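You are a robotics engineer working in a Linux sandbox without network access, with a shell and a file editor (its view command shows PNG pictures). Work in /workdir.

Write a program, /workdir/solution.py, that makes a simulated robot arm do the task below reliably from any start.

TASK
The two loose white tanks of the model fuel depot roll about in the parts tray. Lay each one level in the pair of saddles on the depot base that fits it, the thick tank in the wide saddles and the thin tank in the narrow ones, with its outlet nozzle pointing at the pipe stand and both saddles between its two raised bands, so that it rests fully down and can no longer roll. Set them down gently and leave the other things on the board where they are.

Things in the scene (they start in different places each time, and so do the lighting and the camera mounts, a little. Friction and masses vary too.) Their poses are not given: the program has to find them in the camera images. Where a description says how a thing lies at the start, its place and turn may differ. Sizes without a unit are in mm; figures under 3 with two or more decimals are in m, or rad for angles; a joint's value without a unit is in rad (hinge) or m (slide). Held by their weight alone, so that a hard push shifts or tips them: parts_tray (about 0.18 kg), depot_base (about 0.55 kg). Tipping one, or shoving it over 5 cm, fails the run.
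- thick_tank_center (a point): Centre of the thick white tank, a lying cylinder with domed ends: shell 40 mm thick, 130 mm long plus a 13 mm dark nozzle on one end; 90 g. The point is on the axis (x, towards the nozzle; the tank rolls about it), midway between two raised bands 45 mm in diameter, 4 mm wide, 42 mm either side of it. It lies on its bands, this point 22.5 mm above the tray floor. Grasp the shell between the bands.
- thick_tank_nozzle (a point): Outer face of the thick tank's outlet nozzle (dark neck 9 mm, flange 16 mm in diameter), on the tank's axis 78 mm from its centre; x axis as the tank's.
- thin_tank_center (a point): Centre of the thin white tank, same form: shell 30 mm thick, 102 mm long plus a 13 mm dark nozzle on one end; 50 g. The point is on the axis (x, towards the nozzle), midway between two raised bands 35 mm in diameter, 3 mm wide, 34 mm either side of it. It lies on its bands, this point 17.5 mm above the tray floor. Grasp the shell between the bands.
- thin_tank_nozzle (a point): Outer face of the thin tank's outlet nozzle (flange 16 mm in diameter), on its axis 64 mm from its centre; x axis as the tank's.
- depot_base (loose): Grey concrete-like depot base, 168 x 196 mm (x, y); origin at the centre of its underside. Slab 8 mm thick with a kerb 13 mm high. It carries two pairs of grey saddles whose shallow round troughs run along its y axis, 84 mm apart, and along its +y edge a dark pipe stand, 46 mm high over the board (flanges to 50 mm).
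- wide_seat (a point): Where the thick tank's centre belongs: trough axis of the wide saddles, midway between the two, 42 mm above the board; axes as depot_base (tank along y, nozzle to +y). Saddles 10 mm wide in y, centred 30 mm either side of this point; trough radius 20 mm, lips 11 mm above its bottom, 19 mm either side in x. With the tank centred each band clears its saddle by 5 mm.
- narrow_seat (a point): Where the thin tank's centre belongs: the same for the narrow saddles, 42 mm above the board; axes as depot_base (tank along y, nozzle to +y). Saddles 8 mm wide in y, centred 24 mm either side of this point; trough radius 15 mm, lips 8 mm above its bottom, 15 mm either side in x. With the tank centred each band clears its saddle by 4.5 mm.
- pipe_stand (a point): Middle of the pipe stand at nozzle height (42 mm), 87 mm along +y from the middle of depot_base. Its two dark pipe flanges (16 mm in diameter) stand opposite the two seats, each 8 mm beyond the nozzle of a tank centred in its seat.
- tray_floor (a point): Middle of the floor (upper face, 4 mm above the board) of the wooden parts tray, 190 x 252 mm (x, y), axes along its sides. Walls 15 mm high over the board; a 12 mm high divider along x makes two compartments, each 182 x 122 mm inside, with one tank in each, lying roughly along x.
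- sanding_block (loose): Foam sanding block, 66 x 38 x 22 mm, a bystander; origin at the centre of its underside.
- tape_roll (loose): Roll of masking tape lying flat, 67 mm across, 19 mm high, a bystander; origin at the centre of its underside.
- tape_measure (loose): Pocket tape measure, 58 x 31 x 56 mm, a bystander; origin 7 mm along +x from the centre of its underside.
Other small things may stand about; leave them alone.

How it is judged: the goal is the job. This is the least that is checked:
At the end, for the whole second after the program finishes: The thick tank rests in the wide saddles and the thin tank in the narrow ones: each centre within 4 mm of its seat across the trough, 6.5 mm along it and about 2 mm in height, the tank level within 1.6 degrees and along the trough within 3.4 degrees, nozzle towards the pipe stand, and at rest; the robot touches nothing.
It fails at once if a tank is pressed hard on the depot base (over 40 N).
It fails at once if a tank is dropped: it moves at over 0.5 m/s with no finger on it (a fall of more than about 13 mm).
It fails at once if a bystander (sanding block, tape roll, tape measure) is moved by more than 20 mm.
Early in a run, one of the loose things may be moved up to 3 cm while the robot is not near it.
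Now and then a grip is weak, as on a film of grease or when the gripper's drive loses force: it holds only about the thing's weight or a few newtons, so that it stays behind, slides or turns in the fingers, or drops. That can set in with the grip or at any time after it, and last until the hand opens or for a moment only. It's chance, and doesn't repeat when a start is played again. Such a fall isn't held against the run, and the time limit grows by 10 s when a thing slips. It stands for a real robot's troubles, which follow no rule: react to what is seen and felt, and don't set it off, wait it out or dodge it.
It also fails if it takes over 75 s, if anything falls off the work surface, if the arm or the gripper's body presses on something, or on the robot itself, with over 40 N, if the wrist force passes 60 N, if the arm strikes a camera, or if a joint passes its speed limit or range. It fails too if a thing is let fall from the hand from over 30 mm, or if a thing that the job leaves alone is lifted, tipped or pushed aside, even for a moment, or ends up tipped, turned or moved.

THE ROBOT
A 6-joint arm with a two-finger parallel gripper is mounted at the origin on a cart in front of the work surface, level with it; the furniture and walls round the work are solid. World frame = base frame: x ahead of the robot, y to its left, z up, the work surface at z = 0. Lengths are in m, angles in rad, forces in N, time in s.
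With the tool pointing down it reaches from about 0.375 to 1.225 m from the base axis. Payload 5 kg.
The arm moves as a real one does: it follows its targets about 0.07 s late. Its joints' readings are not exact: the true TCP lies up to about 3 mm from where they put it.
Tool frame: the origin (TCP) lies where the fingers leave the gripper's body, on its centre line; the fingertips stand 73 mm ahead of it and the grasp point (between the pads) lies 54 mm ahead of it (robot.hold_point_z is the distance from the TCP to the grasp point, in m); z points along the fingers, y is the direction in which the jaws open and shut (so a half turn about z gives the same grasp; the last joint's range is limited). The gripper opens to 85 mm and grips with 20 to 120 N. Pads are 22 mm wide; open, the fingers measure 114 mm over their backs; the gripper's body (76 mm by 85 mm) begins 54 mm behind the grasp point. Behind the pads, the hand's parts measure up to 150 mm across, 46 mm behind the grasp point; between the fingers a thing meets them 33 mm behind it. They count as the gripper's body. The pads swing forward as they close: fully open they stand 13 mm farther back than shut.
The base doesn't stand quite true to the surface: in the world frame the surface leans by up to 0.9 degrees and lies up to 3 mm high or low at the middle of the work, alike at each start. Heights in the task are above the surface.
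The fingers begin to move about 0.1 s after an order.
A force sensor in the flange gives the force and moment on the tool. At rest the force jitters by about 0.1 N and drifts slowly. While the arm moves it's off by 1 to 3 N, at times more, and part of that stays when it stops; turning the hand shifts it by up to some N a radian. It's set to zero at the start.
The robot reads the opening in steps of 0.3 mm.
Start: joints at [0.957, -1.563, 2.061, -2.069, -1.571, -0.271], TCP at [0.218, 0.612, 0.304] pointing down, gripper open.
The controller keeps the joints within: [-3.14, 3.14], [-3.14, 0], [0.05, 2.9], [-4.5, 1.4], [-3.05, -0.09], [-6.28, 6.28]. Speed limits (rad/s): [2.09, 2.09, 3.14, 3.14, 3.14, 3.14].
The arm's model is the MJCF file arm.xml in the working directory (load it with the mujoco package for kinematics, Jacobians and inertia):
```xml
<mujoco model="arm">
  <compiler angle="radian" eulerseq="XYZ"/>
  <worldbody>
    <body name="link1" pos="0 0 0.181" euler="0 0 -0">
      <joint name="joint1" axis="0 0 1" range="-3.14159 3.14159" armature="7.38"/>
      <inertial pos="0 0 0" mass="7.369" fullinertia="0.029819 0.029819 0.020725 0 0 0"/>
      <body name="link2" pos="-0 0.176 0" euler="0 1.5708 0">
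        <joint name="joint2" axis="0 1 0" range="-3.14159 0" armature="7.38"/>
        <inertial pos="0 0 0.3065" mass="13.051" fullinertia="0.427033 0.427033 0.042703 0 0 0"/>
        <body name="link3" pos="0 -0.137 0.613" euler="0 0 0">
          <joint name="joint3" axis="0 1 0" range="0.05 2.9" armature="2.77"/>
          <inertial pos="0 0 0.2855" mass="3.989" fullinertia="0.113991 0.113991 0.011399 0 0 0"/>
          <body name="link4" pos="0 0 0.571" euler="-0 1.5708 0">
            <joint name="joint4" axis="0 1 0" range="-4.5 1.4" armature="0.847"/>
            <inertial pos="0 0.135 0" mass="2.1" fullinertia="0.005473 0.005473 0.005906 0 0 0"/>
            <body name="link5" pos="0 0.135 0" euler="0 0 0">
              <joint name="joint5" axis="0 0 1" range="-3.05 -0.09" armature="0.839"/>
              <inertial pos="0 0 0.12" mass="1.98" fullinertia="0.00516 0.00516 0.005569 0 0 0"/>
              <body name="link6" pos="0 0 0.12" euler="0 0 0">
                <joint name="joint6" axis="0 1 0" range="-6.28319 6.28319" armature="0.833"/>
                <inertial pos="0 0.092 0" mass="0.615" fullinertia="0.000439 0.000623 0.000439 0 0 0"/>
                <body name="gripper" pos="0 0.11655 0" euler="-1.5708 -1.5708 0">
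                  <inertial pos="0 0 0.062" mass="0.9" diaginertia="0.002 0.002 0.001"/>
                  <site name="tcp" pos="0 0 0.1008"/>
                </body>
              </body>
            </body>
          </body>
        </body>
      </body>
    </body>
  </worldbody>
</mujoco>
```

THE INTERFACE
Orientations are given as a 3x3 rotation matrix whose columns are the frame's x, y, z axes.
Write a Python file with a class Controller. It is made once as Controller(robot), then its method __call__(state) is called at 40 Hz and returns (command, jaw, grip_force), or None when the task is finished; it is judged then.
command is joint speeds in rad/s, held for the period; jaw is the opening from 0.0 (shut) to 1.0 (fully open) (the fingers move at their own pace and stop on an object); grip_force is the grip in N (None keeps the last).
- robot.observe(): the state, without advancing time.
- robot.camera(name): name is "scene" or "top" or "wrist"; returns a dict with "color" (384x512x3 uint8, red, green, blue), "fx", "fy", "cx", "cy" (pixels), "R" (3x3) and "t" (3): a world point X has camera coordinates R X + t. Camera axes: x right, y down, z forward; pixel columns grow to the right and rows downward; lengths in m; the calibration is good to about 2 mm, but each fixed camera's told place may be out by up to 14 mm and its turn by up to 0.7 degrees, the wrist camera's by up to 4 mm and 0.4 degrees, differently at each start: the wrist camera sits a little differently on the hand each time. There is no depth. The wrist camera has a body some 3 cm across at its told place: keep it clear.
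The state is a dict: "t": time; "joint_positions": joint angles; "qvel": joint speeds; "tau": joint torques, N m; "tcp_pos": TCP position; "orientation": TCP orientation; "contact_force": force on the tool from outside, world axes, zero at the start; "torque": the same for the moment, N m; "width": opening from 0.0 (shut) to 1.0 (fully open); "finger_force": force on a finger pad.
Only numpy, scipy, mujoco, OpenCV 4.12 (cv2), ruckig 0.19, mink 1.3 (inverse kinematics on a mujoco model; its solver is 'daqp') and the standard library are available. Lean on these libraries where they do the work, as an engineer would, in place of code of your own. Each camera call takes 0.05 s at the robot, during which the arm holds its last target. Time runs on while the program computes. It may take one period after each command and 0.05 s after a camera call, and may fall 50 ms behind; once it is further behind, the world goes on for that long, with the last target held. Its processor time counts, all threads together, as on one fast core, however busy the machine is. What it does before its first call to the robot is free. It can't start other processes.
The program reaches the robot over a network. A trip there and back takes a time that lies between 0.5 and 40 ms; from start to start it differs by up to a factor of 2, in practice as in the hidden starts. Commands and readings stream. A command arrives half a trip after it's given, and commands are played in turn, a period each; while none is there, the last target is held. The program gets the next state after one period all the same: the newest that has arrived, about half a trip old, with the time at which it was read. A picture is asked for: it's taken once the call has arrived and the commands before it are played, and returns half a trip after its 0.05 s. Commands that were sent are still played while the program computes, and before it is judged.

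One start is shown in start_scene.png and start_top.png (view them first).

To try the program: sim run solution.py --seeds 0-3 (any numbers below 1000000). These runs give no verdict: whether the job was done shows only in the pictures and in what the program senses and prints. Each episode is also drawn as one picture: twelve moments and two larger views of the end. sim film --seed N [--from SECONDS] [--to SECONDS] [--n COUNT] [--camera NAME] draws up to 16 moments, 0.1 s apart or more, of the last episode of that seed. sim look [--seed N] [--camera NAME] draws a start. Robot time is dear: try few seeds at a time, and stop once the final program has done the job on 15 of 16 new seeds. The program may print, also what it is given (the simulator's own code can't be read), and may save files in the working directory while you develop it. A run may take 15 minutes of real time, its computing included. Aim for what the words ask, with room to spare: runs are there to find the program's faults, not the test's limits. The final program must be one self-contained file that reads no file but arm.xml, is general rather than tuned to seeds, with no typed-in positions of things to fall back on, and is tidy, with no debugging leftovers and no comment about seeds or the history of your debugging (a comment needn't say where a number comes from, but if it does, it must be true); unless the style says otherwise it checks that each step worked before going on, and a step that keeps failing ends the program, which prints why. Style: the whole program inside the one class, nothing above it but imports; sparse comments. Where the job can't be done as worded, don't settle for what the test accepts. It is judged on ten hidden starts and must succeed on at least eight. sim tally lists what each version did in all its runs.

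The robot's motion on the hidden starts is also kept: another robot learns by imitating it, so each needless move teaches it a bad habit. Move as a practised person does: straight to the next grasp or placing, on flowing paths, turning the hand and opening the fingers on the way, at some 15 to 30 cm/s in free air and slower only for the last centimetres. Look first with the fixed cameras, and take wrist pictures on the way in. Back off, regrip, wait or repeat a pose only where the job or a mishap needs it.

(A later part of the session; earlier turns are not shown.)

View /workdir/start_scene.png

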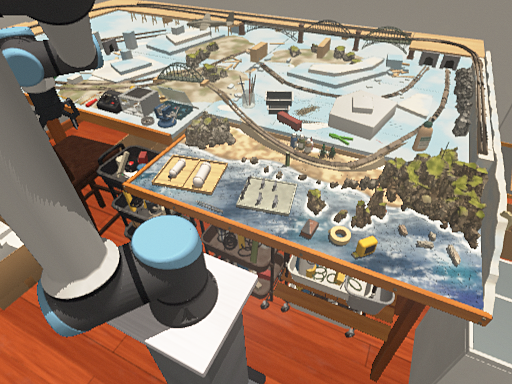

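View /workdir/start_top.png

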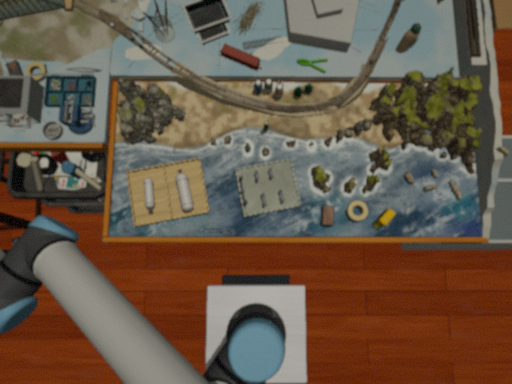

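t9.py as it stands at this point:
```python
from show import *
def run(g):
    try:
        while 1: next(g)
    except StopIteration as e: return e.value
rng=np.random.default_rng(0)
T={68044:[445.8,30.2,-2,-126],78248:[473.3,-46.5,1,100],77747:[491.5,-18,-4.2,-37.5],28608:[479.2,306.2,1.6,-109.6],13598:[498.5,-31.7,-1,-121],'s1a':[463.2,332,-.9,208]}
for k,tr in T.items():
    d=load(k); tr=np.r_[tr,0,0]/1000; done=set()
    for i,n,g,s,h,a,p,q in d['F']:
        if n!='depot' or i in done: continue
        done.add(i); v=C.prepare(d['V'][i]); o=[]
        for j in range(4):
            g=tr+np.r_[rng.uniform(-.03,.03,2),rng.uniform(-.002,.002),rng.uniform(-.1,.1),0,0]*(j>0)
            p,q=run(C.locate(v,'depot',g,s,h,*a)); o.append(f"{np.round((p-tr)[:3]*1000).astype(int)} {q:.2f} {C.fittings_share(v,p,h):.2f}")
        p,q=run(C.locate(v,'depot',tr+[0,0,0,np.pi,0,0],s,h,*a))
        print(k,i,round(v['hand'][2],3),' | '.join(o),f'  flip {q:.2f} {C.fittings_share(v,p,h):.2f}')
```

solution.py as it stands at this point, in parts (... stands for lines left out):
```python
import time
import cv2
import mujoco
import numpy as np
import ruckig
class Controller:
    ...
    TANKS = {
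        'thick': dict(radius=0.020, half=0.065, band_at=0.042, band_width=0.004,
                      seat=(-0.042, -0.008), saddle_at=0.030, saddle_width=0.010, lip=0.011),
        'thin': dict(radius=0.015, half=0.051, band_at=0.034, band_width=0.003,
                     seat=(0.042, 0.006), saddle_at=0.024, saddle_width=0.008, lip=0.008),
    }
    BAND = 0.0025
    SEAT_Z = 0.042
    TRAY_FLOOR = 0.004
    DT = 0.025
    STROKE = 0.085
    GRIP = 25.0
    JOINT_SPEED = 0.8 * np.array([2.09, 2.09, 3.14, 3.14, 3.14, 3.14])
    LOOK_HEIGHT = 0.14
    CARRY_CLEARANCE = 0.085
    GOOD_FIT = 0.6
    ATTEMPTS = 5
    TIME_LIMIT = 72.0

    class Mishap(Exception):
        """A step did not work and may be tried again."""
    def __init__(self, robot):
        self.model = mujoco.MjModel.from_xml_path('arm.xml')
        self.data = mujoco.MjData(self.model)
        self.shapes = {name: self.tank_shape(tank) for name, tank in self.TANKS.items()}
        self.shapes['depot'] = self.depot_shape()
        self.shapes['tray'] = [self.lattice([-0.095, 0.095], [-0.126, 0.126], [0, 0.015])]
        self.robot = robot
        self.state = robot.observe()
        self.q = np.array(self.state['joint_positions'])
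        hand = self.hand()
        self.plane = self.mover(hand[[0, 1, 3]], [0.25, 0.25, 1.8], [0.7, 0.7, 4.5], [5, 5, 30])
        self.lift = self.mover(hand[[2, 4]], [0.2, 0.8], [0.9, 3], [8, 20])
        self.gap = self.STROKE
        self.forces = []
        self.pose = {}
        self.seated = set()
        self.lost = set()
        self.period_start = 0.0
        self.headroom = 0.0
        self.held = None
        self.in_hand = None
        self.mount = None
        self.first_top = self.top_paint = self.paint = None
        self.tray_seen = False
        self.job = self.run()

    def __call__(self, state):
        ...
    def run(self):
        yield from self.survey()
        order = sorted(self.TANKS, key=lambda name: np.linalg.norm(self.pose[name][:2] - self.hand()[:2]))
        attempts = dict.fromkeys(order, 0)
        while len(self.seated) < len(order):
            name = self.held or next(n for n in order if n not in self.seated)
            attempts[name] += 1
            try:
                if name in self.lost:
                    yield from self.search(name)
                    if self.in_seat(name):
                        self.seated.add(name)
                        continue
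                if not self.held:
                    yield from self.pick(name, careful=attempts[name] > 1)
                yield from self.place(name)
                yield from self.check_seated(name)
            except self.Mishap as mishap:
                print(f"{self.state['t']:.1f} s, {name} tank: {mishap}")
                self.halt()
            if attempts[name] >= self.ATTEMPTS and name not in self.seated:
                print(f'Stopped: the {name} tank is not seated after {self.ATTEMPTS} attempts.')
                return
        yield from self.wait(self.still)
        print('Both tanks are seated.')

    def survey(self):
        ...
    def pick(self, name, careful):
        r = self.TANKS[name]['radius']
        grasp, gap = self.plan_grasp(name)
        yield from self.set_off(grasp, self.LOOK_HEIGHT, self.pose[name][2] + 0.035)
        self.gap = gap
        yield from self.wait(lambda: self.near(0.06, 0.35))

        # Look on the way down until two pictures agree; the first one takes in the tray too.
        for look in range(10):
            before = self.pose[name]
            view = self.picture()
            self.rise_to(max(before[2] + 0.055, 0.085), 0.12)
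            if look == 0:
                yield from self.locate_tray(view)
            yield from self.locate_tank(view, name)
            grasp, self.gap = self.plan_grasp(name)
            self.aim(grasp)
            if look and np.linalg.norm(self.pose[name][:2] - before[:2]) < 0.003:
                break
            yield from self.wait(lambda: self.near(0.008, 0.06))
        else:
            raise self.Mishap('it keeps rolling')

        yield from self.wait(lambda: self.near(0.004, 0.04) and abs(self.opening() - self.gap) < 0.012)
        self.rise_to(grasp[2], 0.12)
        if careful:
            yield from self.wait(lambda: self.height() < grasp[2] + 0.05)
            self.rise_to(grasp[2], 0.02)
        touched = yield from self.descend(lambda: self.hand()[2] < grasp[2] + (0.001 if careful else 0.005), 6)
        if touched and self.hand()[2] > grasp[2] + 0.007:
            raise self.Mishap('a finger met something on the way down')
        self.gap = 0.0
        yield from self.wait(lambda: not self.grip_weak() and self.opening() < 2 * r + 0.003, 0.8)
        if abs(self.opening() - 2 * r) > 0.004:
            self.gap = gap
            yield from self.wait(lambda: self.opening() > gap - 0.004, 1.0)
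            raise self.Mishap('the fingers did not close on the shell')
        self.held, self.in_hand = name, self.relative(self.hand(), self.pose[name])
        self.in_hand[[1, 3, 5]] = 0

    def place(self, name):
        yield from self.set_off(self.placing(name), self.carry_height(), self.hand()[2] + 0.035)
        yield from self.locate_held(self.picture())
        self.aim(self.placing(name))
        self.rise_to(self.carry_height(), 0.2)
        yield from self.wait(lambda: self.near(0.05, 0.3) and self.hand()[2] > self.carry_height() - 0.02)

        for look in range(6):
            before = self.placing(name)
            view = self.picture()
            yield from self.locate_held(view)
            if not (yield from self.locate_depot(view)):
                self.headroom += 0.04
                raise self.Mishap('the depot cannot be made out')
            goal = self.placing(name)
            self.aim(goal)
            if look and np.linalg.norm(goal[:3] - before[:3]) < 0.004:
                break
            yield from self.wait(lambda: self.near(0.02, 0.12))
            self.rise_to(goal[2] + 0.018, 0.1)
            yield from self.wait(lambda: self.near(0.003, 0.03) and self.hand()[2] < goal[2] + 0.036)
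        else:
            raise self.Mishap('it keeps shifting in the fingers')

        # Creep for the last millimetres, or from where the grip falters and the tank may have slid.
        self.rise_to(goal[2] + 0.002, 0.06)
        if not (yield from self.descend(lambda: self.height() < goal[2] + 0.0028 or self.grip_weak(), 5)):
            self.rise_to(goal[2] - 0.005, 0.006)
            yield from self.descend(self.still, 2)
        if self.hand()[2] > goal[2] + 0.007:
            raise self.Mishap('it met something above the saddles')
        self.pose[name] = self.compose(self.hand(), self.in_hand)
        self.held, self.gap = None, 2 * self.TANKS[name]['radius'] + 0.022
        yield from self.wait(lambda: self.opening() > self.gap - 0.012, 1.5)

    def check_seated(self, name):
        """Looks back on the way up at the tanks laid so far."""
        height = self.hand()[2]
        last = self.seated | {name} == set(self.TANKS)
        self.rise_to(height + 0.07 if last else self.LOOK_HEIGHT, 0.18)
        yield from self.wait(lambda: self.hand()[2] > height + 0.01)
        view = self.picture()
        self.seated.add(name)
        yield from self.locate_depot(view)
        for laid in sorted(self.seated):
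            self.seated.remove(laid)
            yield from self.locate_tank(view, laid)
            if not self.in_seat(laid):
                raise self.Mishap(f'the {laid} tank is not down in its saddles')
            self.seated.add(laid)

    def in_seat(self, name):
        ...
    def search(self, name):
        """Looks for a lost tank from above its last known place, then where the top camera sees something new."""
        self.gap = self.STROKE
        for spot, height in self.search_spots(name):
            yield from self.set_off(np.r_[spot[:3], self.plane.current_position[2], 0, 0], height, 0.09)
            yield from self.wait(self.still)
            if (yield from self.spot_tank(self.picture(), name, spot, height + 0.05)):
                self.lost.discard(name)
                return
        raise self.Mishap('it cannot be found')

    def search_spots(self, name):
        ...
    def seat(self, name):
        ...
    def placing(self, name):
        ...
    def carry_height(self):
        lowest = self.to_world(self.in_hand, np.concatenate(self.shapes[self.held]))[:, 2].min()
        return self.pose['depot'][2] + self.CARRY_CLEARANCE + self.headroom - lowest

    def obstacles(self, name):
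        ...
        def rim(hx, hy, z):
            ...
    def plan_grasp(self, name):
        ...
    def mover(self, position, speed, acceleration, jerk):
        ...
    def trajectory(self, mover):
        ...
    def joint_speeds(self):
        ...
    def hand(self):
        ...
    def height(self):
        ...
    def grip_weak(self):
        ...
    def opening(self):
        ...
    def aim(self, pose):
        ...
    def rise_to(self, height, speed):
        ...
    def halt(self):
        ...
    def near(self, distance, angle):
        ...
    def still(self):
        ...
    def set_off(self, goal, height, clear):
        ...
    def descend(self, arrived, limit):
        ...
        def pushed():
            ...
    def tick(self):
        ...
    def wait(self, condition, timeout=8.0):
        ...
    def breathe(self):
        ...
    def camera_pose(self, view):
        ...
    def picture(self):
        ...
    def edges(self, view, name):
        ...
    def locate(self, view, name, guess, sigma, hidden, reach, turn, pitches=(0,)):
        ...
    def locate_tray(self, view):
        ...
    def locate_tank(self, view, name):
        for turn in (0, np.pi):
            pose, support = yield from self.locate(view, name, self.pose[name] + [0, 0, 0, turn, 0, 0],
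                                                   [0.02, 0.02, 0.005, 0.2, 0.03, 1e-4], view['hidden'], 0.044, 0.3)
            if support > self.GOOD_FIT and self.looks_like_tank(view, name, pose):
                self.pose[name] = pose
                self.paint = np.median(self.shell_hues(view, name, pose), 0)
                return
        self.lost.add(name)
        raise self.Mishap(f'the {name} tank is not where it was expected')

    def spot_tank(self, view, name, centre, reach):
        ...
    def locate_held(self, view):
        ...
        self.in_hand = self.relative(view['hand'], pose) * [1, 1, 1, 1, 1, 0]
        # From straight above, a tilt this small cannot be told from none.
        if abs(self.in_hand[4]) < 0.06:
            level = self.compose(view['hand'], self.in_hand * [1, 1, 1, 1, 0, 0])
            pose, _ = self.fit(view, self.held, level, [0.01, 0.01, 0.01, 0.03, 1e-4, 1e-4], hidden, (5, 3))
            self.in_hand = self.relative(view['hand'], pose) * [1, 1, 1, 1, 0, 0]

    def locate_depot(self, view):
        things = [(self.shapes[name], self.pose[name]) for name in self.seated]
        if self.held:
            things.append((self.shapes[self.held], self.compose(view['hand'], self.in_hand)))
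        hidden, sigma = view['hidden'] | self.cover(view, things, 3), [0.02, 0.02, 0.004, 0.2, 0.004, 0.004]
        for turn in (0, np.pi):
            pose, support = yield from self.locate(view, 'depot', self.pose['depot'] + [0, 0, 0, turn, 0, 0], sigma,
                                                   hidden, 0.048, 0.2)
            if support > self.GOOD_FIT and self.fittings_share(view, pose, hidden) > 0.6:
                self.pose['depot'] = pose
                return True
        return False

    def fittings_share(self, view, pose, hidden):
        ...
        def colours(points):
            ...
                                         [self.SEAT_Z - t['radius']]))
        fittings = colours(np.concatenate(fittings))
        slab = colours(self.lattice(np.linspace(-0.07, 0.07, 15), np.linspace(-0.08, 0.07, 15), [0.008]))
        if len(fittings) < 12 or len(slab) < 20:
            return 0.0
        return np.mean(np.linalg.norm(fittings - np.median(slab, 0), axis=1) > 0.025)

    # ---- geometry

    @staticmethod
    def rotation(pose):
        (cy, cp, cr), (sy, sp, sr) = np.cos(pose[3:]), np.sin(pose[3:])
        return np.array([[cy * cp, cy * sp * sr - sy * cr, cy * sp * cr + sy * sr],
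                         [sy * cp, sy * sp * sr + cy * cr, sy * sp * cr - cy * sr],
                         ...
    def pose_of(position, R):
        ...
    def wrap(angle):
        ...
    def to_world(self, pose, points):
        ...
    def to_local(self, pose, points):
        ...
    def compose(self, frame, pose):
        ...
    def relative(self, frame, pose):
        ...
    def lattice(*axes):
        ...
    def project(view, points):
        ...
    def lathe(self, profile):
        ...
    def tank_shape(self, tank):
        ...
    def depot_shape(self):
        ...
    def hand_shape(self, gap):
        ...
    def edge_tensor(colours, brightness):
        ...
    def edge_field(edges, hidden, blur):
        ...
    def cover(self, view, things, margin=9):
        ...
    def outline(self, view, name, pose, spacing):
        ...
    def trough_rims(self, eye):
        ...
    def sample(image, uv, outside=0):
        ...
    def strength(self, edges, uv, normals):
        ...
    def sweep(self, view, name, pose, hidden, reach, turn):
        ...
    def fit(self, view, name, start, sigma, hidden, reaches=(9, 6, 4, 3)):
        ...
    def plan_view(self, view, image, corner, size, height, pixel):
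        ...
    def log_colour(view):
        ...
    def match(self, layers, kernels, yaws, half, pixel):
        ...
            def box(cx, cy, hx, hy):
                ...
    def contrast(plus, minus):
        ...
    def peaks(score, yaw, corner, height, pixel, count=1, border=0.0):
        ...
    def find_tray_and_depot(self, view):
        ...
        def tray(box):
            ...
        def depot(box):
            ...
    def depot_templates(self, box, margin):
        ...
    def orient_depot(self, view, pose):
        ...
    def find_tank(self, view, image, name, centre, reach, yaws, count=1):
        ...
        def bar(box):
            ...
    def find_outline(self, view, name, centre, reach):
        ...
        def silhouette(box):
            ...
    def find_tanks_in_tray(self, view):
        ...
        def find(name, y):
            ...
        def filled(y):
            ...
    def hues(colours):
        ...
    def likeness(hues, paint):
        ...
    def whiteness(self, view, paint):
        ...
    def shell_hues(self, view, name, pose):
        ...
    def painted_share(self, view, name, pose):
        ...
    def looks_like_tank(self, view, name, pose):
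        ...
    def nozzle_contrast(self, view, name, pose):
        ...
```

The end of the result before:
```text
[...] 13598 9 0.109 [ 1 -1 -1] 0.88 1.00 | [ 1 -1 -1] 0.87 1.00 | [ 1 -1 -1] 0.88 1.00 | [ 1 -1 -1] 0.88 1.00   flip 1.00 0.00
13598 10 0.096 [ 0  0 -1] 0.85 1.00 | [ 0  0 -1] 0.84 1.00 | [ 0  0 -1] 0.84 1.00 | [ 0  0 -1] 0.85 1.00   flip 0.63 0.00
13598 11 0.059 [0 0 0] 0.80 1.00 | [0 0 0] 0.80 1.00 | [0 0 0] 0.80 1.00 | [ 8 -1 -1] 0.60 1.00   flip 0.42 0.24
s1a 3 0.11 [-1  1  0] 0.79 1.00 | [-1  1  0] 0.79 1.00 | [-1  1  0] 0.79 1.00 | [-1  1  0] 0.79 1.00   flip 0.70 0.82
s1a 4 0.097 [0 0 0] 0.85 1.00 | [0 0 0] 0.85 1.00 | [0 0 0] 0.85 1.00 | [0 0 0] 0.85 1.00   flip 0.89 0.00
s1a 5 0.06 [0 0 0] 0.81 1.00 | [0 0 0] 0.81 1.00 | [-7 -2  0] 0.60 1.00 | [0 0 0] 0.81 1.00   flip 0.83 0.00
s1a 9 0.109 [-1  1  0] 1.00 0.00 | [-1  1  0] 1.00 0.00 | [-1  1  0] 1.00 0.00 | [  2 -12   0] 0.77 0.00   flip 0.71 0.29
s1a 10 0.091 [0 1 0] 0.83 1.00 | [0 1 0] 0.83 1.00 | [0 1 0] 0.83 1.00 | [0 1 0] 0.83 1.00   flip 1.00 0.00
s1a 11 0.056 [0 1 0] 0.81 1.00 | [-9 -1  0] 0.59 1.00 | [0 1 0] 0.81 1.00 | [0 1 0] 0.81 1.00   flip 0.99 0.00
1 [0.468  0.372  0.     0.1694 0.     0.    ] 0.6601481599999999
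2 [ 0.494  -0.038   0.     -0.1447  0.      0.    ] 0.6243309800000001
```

```bash
cd /workdir; python - <<'E'
s=open('solution.py').read()
def rep(a,b):
    global s
    assert s.count(a)==1,(a,s.count(a)); s=s.replace(a,b)
def between(a,b,new):
    global s
    i=s.index(a); j=s.index(b,i); s=s[:i]+new+s[j:]
between("        for turn in (0, np.pi):\n            pose, support = yield from self.locate(view, 'depot'","    # ---- geometry",'''        for turn in (0,) if self.depot_seen else (0, np.pi):
            pose, support = yield from self.locate(view, 'depot', self.pose['depot'] + [0, 0, 0, turn, 0, 0], sigma,
                                                   hidden, 0.048, 0.2)
            if support > least and (self.depot_seen or self.fittings_agree(view, pose, hidden)):
                self.pose['depot'] = pose
                return True
        return False

    def fittings_agree(self, view, pose, hidden):
        """Whether the pipe and saddles stand out from the slab where that pose puts them, and not at the far end."""
        def colours(points):
            uv = self.project(view, self.to_world(pose, points))[:, None]
            seen = self.sample(view['color'], uv)[self.sample(hidden, uv, 1) == 0]
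            return self.hues(seen) + 0.04 * np.log(seen.mean(1, keepdims=True) + 4)

        def standing_out(points):
            seen = colours(points)
            return np.mean(np.linalg.norm(seen - np.median(slab, 0), axis=1) > 0.03) if len(seen) > 7 else 0.0

        slab = colours(self.lattice(np.linspace(-0.07, 0.07, 15), np.linspace(-0.08, 0.07, 15), [0.008]))
        across = np.linspace(-0.036, 0.036, 30)
        fittings = [self.lattice(across, [0.087], [0.021])]
        for t in self.TANKS.values():
            x, y = t['seat']
            fittings.append(self.lattice(x + np.linspace(-0.008, 0.008, 8), [y - t['saddle_at'], y + t['saddle_at']],
                                         [self.SEAT_Z - t['radius']]))
        return (len(slab) > 20 and standing_out(np.concatenate(fittings)) > 0.6
                and all(standing_out(self.lattice(across, [y], [0.013])) < 0.7 for y in np.arange(-0.09, -0.07, 0.003)))

''')
rep("def locate_depot(self, view):","def locate_depot(self, view, least):")
rep("        yield from self.locate_depot(view)\n","        yield from self.locate_depot(view, 0.7)\n")
rep("self.tray_seen = False","self.tray_seen = self.depot_seen = False")
between("    def place(self, name):","        # Creep for",'''    def place(self, name, clear):
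        yield from self.set_off(self.placing(name), self.carry_height(), self.hand()[2] + clear)
        yield from self.locate_held(self.picture())
        self.aim(self.placing(name))
        self.rise_to(self.carry_height(), 0.2)
        if not self.depot_seen:
            yield from self.wait(lambda: self.near(0.04, 0.25) and self.hand()[2] > self.carry_height() - 0.02)
            yield from self.look_at_seat(name, self.picture(), 0.55)
        yield from self.wait(lambda: self.near(0.02, 0.12))

        self.rise_to(self.lift.target_position[0] if self.headroom else self.placing(name)[2] + 0.018, 0.1)
        for _ in range(4):
            before = self.placing(name)
            yield from self.wait(lambda: self.near(0.003, 0.03) and self.hand()[2] < self.lift.target_position[0] + 0.018)
            goal = yield from self.look_at_seat(name, self.picture(), 0.7)
            self.depot_seen = True
            if np.linalg.norm(goal[:2] - before[:2]) < 0.004 and self.near(0.004, 0.04):
                break
            self.rise_to(goal[2] + 0.018, 0.1)
        else:
            raise self.Mishap('it keeps shifting in the fingers')

''')
rep("""        self.rise_to(self.lift.target_position[0] if self.headroom else self.placing(name)[2] + 0.018, 0.1)
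""","""        self.rise_to(self.placing(name)[2] + 0.02 + self.headroom, 0.1)
""")
rep("            self.rise_to(goal[2] + 0.018, 0.1)\n","            self.rise_to(goal[2] + 0.02 + self.headroom, 0.1)\n")
rep("    def check_seated(self",'''    def look_at_seat(self, name, view, least):
        """Aims anew from the held tank and the depot, seen in one picture so that the camera's errors cancel."""
        yield from self.locate_held(view)
        if not (yield from self.locate_depot(view, least)):
            self.headroom = min(self.headroom + 0.03, 0.09)
            raise self.Mishap('the depot cannot be made out')
        goal = self.placing(name)
        change = self.relative(view['hand'], goal)
        if self.height() < self.carry_height() - 0.02 and (np.hypot(*change[:2]) > 0.015 or abs(change[3]) > 0.15):
            raise self.Mishap('the seat is too far off to correct this low')
        self.aim(goal)
        return goal

    def check_seated(self''')
rep("""                if not self.held:
                    yield from self.pick(name, careful=attempts[name] > 1)
                yield from self.place(name)
""","""                careful = attempts[name] > 1
                if not self.held:
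                    yield from self.pick(name, careful)
                yield from self.place(name, careful)
""")
rep("""    def place(self, name, clear):
        yield from self.set_off(self.placing(name), self.carry_height(), self.hand()[2] + clear)""","""    def place(self, name, careful):
        clear = self.carry_height() if careful else self.hand()[2] + 0.035
        yield from self.set_off(self.placing(name), self.carry_height(), clear)""")
rep("self.set_off(grasp, self.LOOK_HEIGHT, self.pose[name][2] + 0.035)","self.set_off(grasp, self.LOOK_HEIGHT, self.CLEAR_HEIGHT)")
rep("height, 0.09)\n            yield from self.wait(self.still)","height, self.CLEAR_HEIGHT)\n            yield from self.wait(self.still)")
rep("    CARRY_CLEARANCE","    CLEAR_HEIGHT = 0.085\n    CARRY_CLEARANCE")
rep("self.rise_to(max(before[2] + 0.055, 0.085), 0.12)","self.rise_to(max(before[2] + 0.055, self.CLEAR_HEIGHT), 0.12)")
open('solution.py','w').write(s)
E
sed -i 's/C.fittings_share(v,p,h):.2f/C.fittings_agree(v,p,h)/g; s/range(4)/range(1)/' t9.py; python t9.py;  python mkdbg.py; sim run dbg.py --seeds 51,11,20 2>&1 | cut -c1-130
```

```text
68044 4 0.11 [15  0  0] 0.64 True   flip 0.77 False
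68044 5 0.079 [11  8 -1] 1.00 True   flip 0.44 True
68044 6 0.053 [13  1  0] 0.77 True   flip 0.87 False
68044 7 0.054 [-3  7  0] 1.00 True   flip 0.38 False
68044 8 0.061 [0 1 0] 0.84 True   flip 0.87 False
68044 9 0.061 [-3  7  0] 0.99 True   flip 0.46 True
68044 11 0.095 [0 0 0] 0.85 True   flip 0.97 False
68044 12 0.088 [-3  7 -1] 1.00 True   flip 0.44 True
68044 13 0.062 [0 0 0] 0.84 True   flip 0.93 False
68044 14 0.06 [-3  6  0] 1.00 True   flip 0.44 True
68044 15 0.064 [0 0 0] 0.84 True   flip 0.92 False
68044 16 0.064 [-3  6  0] 1.00 True   flip 0.44 True
68044 18 0.097 [0 0 0] 0.87 True   flip 0.95 False
68044 19 0.097 [ 0  0 -1] 0.88 True   flip 0.92 False
78248 3 0.11 [ 2 -1  0] 0.81 True   flip 0.68 False
78248 4 0.095 [ 0  0 -1] 0.87 True   flip 0.87 False
78248 5 0.059 [0 1 0] 0.83 True   flip 0.90 False
78248 9 0.111 [ 1 -1  0] 0.88 True   flip 1.00 False
78248 10 0.099 [0 0 0] 0.85 True   flip 0.76 False
78248 11 0.062 [0 0 0] 0.79 True   flip 0.00 False
77747 5 0.103 [ 2  0 -1] 0.86 True   flip 0.85 False
77747 6 0.085 [0 0 0] 0.86 True   flip 0.85 False
77747 7 0.053 [0 0 0] 0.82 True   flip 0.92 False
28608 3 0.11 [0 0 0] 0.79 True   flip 0.52 False
28608 4 0.08 [0 0 0] 0.87 True   flip 0.88 False
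28608 5 0.063 [0 0 0] 0.81 True   flip 0.83 False
28608 9 0.111 [0 0 0] 0.99 False   flip 0.62 True
28608 10 0.096 [0 0 0] 0.86 True   flip 0.99 False
28608 11 0.059 [0 0 1] 0.85 True   flip 0.99 False
13598 3 0.108 [ 0 -1  0] 0.89 True   flip 0.75 False
13598 4 0.075 [0 1 0] 0.87 True   flip 0.77 False
13598 5 0.055 [0 0 1] 0.86 True   flip 0.84 False
13598 9 0.109 [ 1 -1 -1] 0.88 True   flip 1.00 False
13598 10 0.096 [ 0  0 -1] 0.85 True   flip 0.63 False
13598 11 0.059 [0 0 0] 0.80 True   flip 0.42 False
s1a 3 0.11 [-1  1  0] 0.79 True   flip 0.70 False
s1a 4 0.097 [0 0 0] 0.85 True   flip 0.89 False
s1a 5 0.06 [0 0 0] 0.81 True   flip 0.83 False
s1a 9 0.109 [-1  1  0] 1.00 True   flip 0.71 False
s1a 10 0.091 [0 1 0] 0.83 True   flip 1.00 False
s1a 11 0.056 [0 1 0] 0.81 True   flip 0.99 False
seed 51: ran (20.4 s, 1.53 s of it while the program computed)
  peaks (forces smoothed over 0.04 s; joint_speed as a share of its limit): {'wrist_N': 7.32, 'joint_speed': 0.49}
  printed:
    1.95-1.95 v0 z0.141 tray q=1.00 [494.3 280.3  -5.6  18.4  -0.    0. ] 
    1.95-1.95 v0 z0.141 thick q=0.98 [491.4 345.8  21.6  94.4   0.2   0. ] noz 0.96
    2.25-2.25 v1 z0.134 thick q=1.00 [491.1 345.3  21.5  93.1   6.7  -0. ] noz 0.84
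    3.91-3.91 v2 z0.048 thick* q=0.98 [-1.2  1.2 -1.4  3.5 18.7 -0. ] noz 0.90
    5.48-5.48 v3 z0.104 thick* q=0.93 [-1.2  1.3 -1.2  3.9 15.8 -0. ] noz 0.34
    5.48-5.63 v3 z0.104 depot q=0.87 [493.  -17.9  -5.4 -39.3   0.   -1.5] 
    6.36-6.36 v4 z0.076 thick* q=0.92 [-1.2  1.3 -1.4  3.7 23.9 -0. ] noz 0.66
    6.36-6.36 v4 z0.076 depot q=0.85 [491.5 -18.   -4.3 -37.3   0.6  -1.6] 
    7.41 descend touched=True lim=2 0.9
    7.88-7.88 v5 z0.053 depot q=0.82 [491.4 -17.9  -4.1 -37.4   1.   -2. ] 
    7.88-7.88 v5 z0.053 thick q=0.96 [-0.2 -0.6  0.6  4.1  6.7 -1.4] noz 0.80
    9.11-9.23 v6 z0.140 tray q=0.99 [488.6 276.3  -5.6  22.8   0.    0. ] 
    9.11-9.23 v6 z0.140 thin q=1.00 [ 502.   216.1   15.6 3230.1    9.4    0. ] noz 0.83
    9.11-9.23 v6 z0.140 thin q=0.90 [ 502.   216.1   15.7 6372.1   -6.6    0. ] noz 0.03
    9.2 s, thin tank: the thin tank is not where it was expected
    10.03-10.03 v7 z0.160 thin q=1.00 [ 502.8  215.2   15.9 3235.1   20.1   -0. ] noz 0.74
    10.03-10.03 v8 z0.160 tray q=1.00 [489.8 275.7  -5.6  19.3   0.   -0. ] 
    10.03-10.03 v8 z0.160 thin q=1.00 [ 502.8  215.2   15.7 3235.    21.8   -0. ] noz 0.76
    11.38-11.38 v9 z0.140 thin q=1.00 [ 502.8  215.    15.4 3233.5   23.    -0. ] noz 0.76
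    15.10-15.10 v10 z0.095 thin* q=0.99 [ 0.4  1.5 -5.7  0.2 12.3 -0. ] noz 0.80
    16.75-16.75 v11 z0.082 thin* q=0.91 [ 0.4  1.5 -5.9 -0.2 12.7 -0. ] noz 0.55
    16.75-16.75 v11 z0.082 depot q=0.82 [491.7 -18.6  -3.7 -37.8   1.2  -1.9] 
    18.15 descend touched=True lim=2 -1.2
    18.62-18.62 v12 z0.055 depot q=0.80 [491.6 -18.6  -3.6 -37.    1.5  -2. ] 
    18.62-18.62 v12 z0.055 thick q=0.99 [-0.1 -0.6  0.6  9.9 14.9 -1.8] noz 0.95
    18.62-18.62 v12 z0.055 thin q=0.96 [ 0.  -0.4 -0.5  1.4 13.3 -1.6] noz 0.74
    Both tanks are seated.
    key 77747
seed 11: ran (15.94 s, 0.66 s of it while the program computed)
  peaks (forces smoothed over 0.04 s; joint_speed as a share of its limit): {'wrist_N': 4.38, 'joint_speed': 0.73}
  printed:
    1.99-2.12 v0 z0.142 tray q=0.98 [493.6 316.   -0.   -4.1   0.    0. ] 
    1.99-2.12 v0 z0.142 thin q=0.87 [ 483.5  383.4   20.1 3107.3    1.1   -0. ] noz 0.50
    2.47-2.47 v1 z0.117 thin q=0.98 [ 479.1  384.2   17.9 3085.7    1.5    0. ] noz 0.49
    2.47-2.47 v2 z0.111 thin q=1.00 [ 478.6  384.1   18.1 3084.7    8.3    0. ] noz 0.51
    3.99-3.99 v3 z0.050 thin* q=0.99 [ 1.4 -0.9 -6.5  5.6 21.   0. ] noz 0.62
    5.67-5.67 v4 z0.109 thin* q=0.92 [ 1.4 -0.8 -9.9 -1.4 37.8 -0. ] noz 0.34
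    5.67-5.83 v4 z0.109 depot q=0.66 [ 460.7   30.2   -2.  -205.3    0.1   -1.2] 
    6.35-6.35 v5 z0.075 thin* q=0.82 [  1.3  -0.8 -10.5  -1.4  42.3  -0. ] noz 0.47
    6.35-6.55 v5 z0.075 depot q=0.76 [ 458.6   31.9   -3.2 -198.3   -0.    -1.6] 
    7.55 descend touched=True lim=2 0.0
    8.03-8.03 v6 z0.062 depot q=0.81 [ 458.7   31.3   -0.7 -197.8    0.6   -3.5] 
    8.03-8.03 v6 z0.062 thin q=0.83 [ 0.1  0.  -2.9  2.1 -4.  -0.4] noz 0.42
    9.07-9.21 v7 z0.140 tray q=0.79 [497.9 313.2   0.   -0.7   0.   -0. ] 
    9.07-9.33 v7 z0.140 thick q=0.80 [475.4 250.2  24.8  -1.1   1.9   0. ] noz 0.62
    9.53-9.53 v8 z0.114 thick q=1.00 [472.8 248.1  23.4  18.8   9.4   0. ] noz 0.68
    9.63-9.63 v9 z0.106 thick q=1.00 [473.  247.7  24.   21.4  13.4   0. ] noz 0.70
    11.06-11.06 v10 z0.051 thick* q=1.00 [-0.3 -1.  -1.7  3.7 11.5 -0. ] noz 0.92
    12.63-12.63 v11 z0.080 thick* q=0.86 [-0.4 -1.  -1.8  5.5 34.2 -0. ] noz 0.78
    12.63-12.63 v11 z0.080 depot q=0.85 [ 459.    31.6   -2.4 -197.7    0.4   -4.9] 
    13.69 descend touched=True lim=2 1.0
    14.17-14.17 v12 z0.055 depot q=0.82 [ 458.9   31.8    0.4 -197.3    0.3   -6.6] 
    14.17-14.17 v12 z0.055 thick q=0.85 [ -0.5   0.4  -2.7  -1.3 -10.4  -0. ] noz 0.56
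    14.17-14.34 v12 z0.055 thin q=0.79 [ 0.4  0.6  1.1 -5.1  1.2 -0.1] noz 0.80
    Both tanks are seated.
    key 68044
seed 20: ran (16.26 s, 0.64 s of it while the program computed)
  peaks (forces smoothed over 0.04 s; joint_speed as a share of its limit): {'wrist_N': 9.48, 'joint_speed': 0.52}
  printed:
    1.99-2.12 v0 z0.142 tray q=1.00 [488.3 272.9  -0.2  99.2   0.   -0. ] 
    1.99-2.12 v0 z0.142 thick q=1.00 [476.9 338.4  27.5  90.3   0.4   0. ] noz 0.89
    2.54-2.54 v1 z0.107 thick q=1.00 [476.3 337.7  27.5  88.4   6.9   0. ] noz 0.38
    3.92-3.92 v2 z0.054 thick* q=1.00 [-0.3 -0.1 -2.7  0.8 16.  -0. ] noz 0.53
    5.55-5.55 v3 z0.110 thick* q=0.99 [-0.2  0.  -2.9  0.1  8.6  0. ] noz 0.01
    5.55-5.70 v3 z0.110 depot q=0.91 [474.4 -46.4   1.  102.7   0.1  -0.7] 
    6.40-6.40 v4 z0.082 thick* q=0.97 [-0.3 -0.  -2.7  0.2 17.2 -0. ] noz 0.30
    6.40-6.40 v4 z0.082 depot q=0.85 [473.1 -46.1   0.6 100.3   0.6  -3.2] 
    7.40 descend touched=True lim=2 1.2
    7.88-7.88 v5 z0.059 depot q=0.83 [473.  -45.8   0.8  99.5   1.5  -5.3] 
    7.88-7.88 v5 z0.059 thick q=0.99 [-0.5 -0.5  1.1  1.9  4.8 -1.7] noz 0.30
    9.15-9.15 v6 z0.140 tray q=1.00 [485.7 271.6  -0.2 100.6   0.   -0. ] 
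    9.15-9.15 v6 z0.140 thin q=1.00 [ 497.2  213.    21.9 3345.2    6.    -0. ] noz 0.49
    9.47-9.47 v7 z0.129 thin q=1.00 [ 497.6  212.9   22.  3346.    11.     0. ] noz 0.47
    11.00-11.00 v8 z0.056 thin* q=0.99 [ 0.9  0.1 -7.5  0.6 13.9  0. ] noz 0.74
    12.66-12.66 v9 z0.088 thin* q=0.96 [ 0.9  0.1 -7.5 -0.7 19.9 -0. ] noz 0.30
    12.66-12.66 v9 z0.088 depot q=0.85 [473.5 -46.8   1.1 100.1   1.9  -5.7] 
    14.01 descend touched=True lim=2 -1.0
    14.48-14.68 v10 z0.062 depot q=0.80 [473.3 -46.5   1.1 100.    2.2  -6.2] 
    14.48-14.68 v10 z0.062 thick q=0.99 [-0.5 -1.   1.8  9.4 19.  -2.4] noz 0.40
    14.48-14.68 v10 z0.062 thin q=0.96 [-0.3 -0.3 -0.2  0.7  9.4 -2.1] noz 0.28
    Both tanks are seated.
    key 78248
seed 11 drawn, picture: /workdir/pics/film_14_11.png
seed 20 drawn, picture: /workdir/pics/film_14_20.png
seed 51 drawn, picture: /workdir/pics/film_14_51.png
3 run
```

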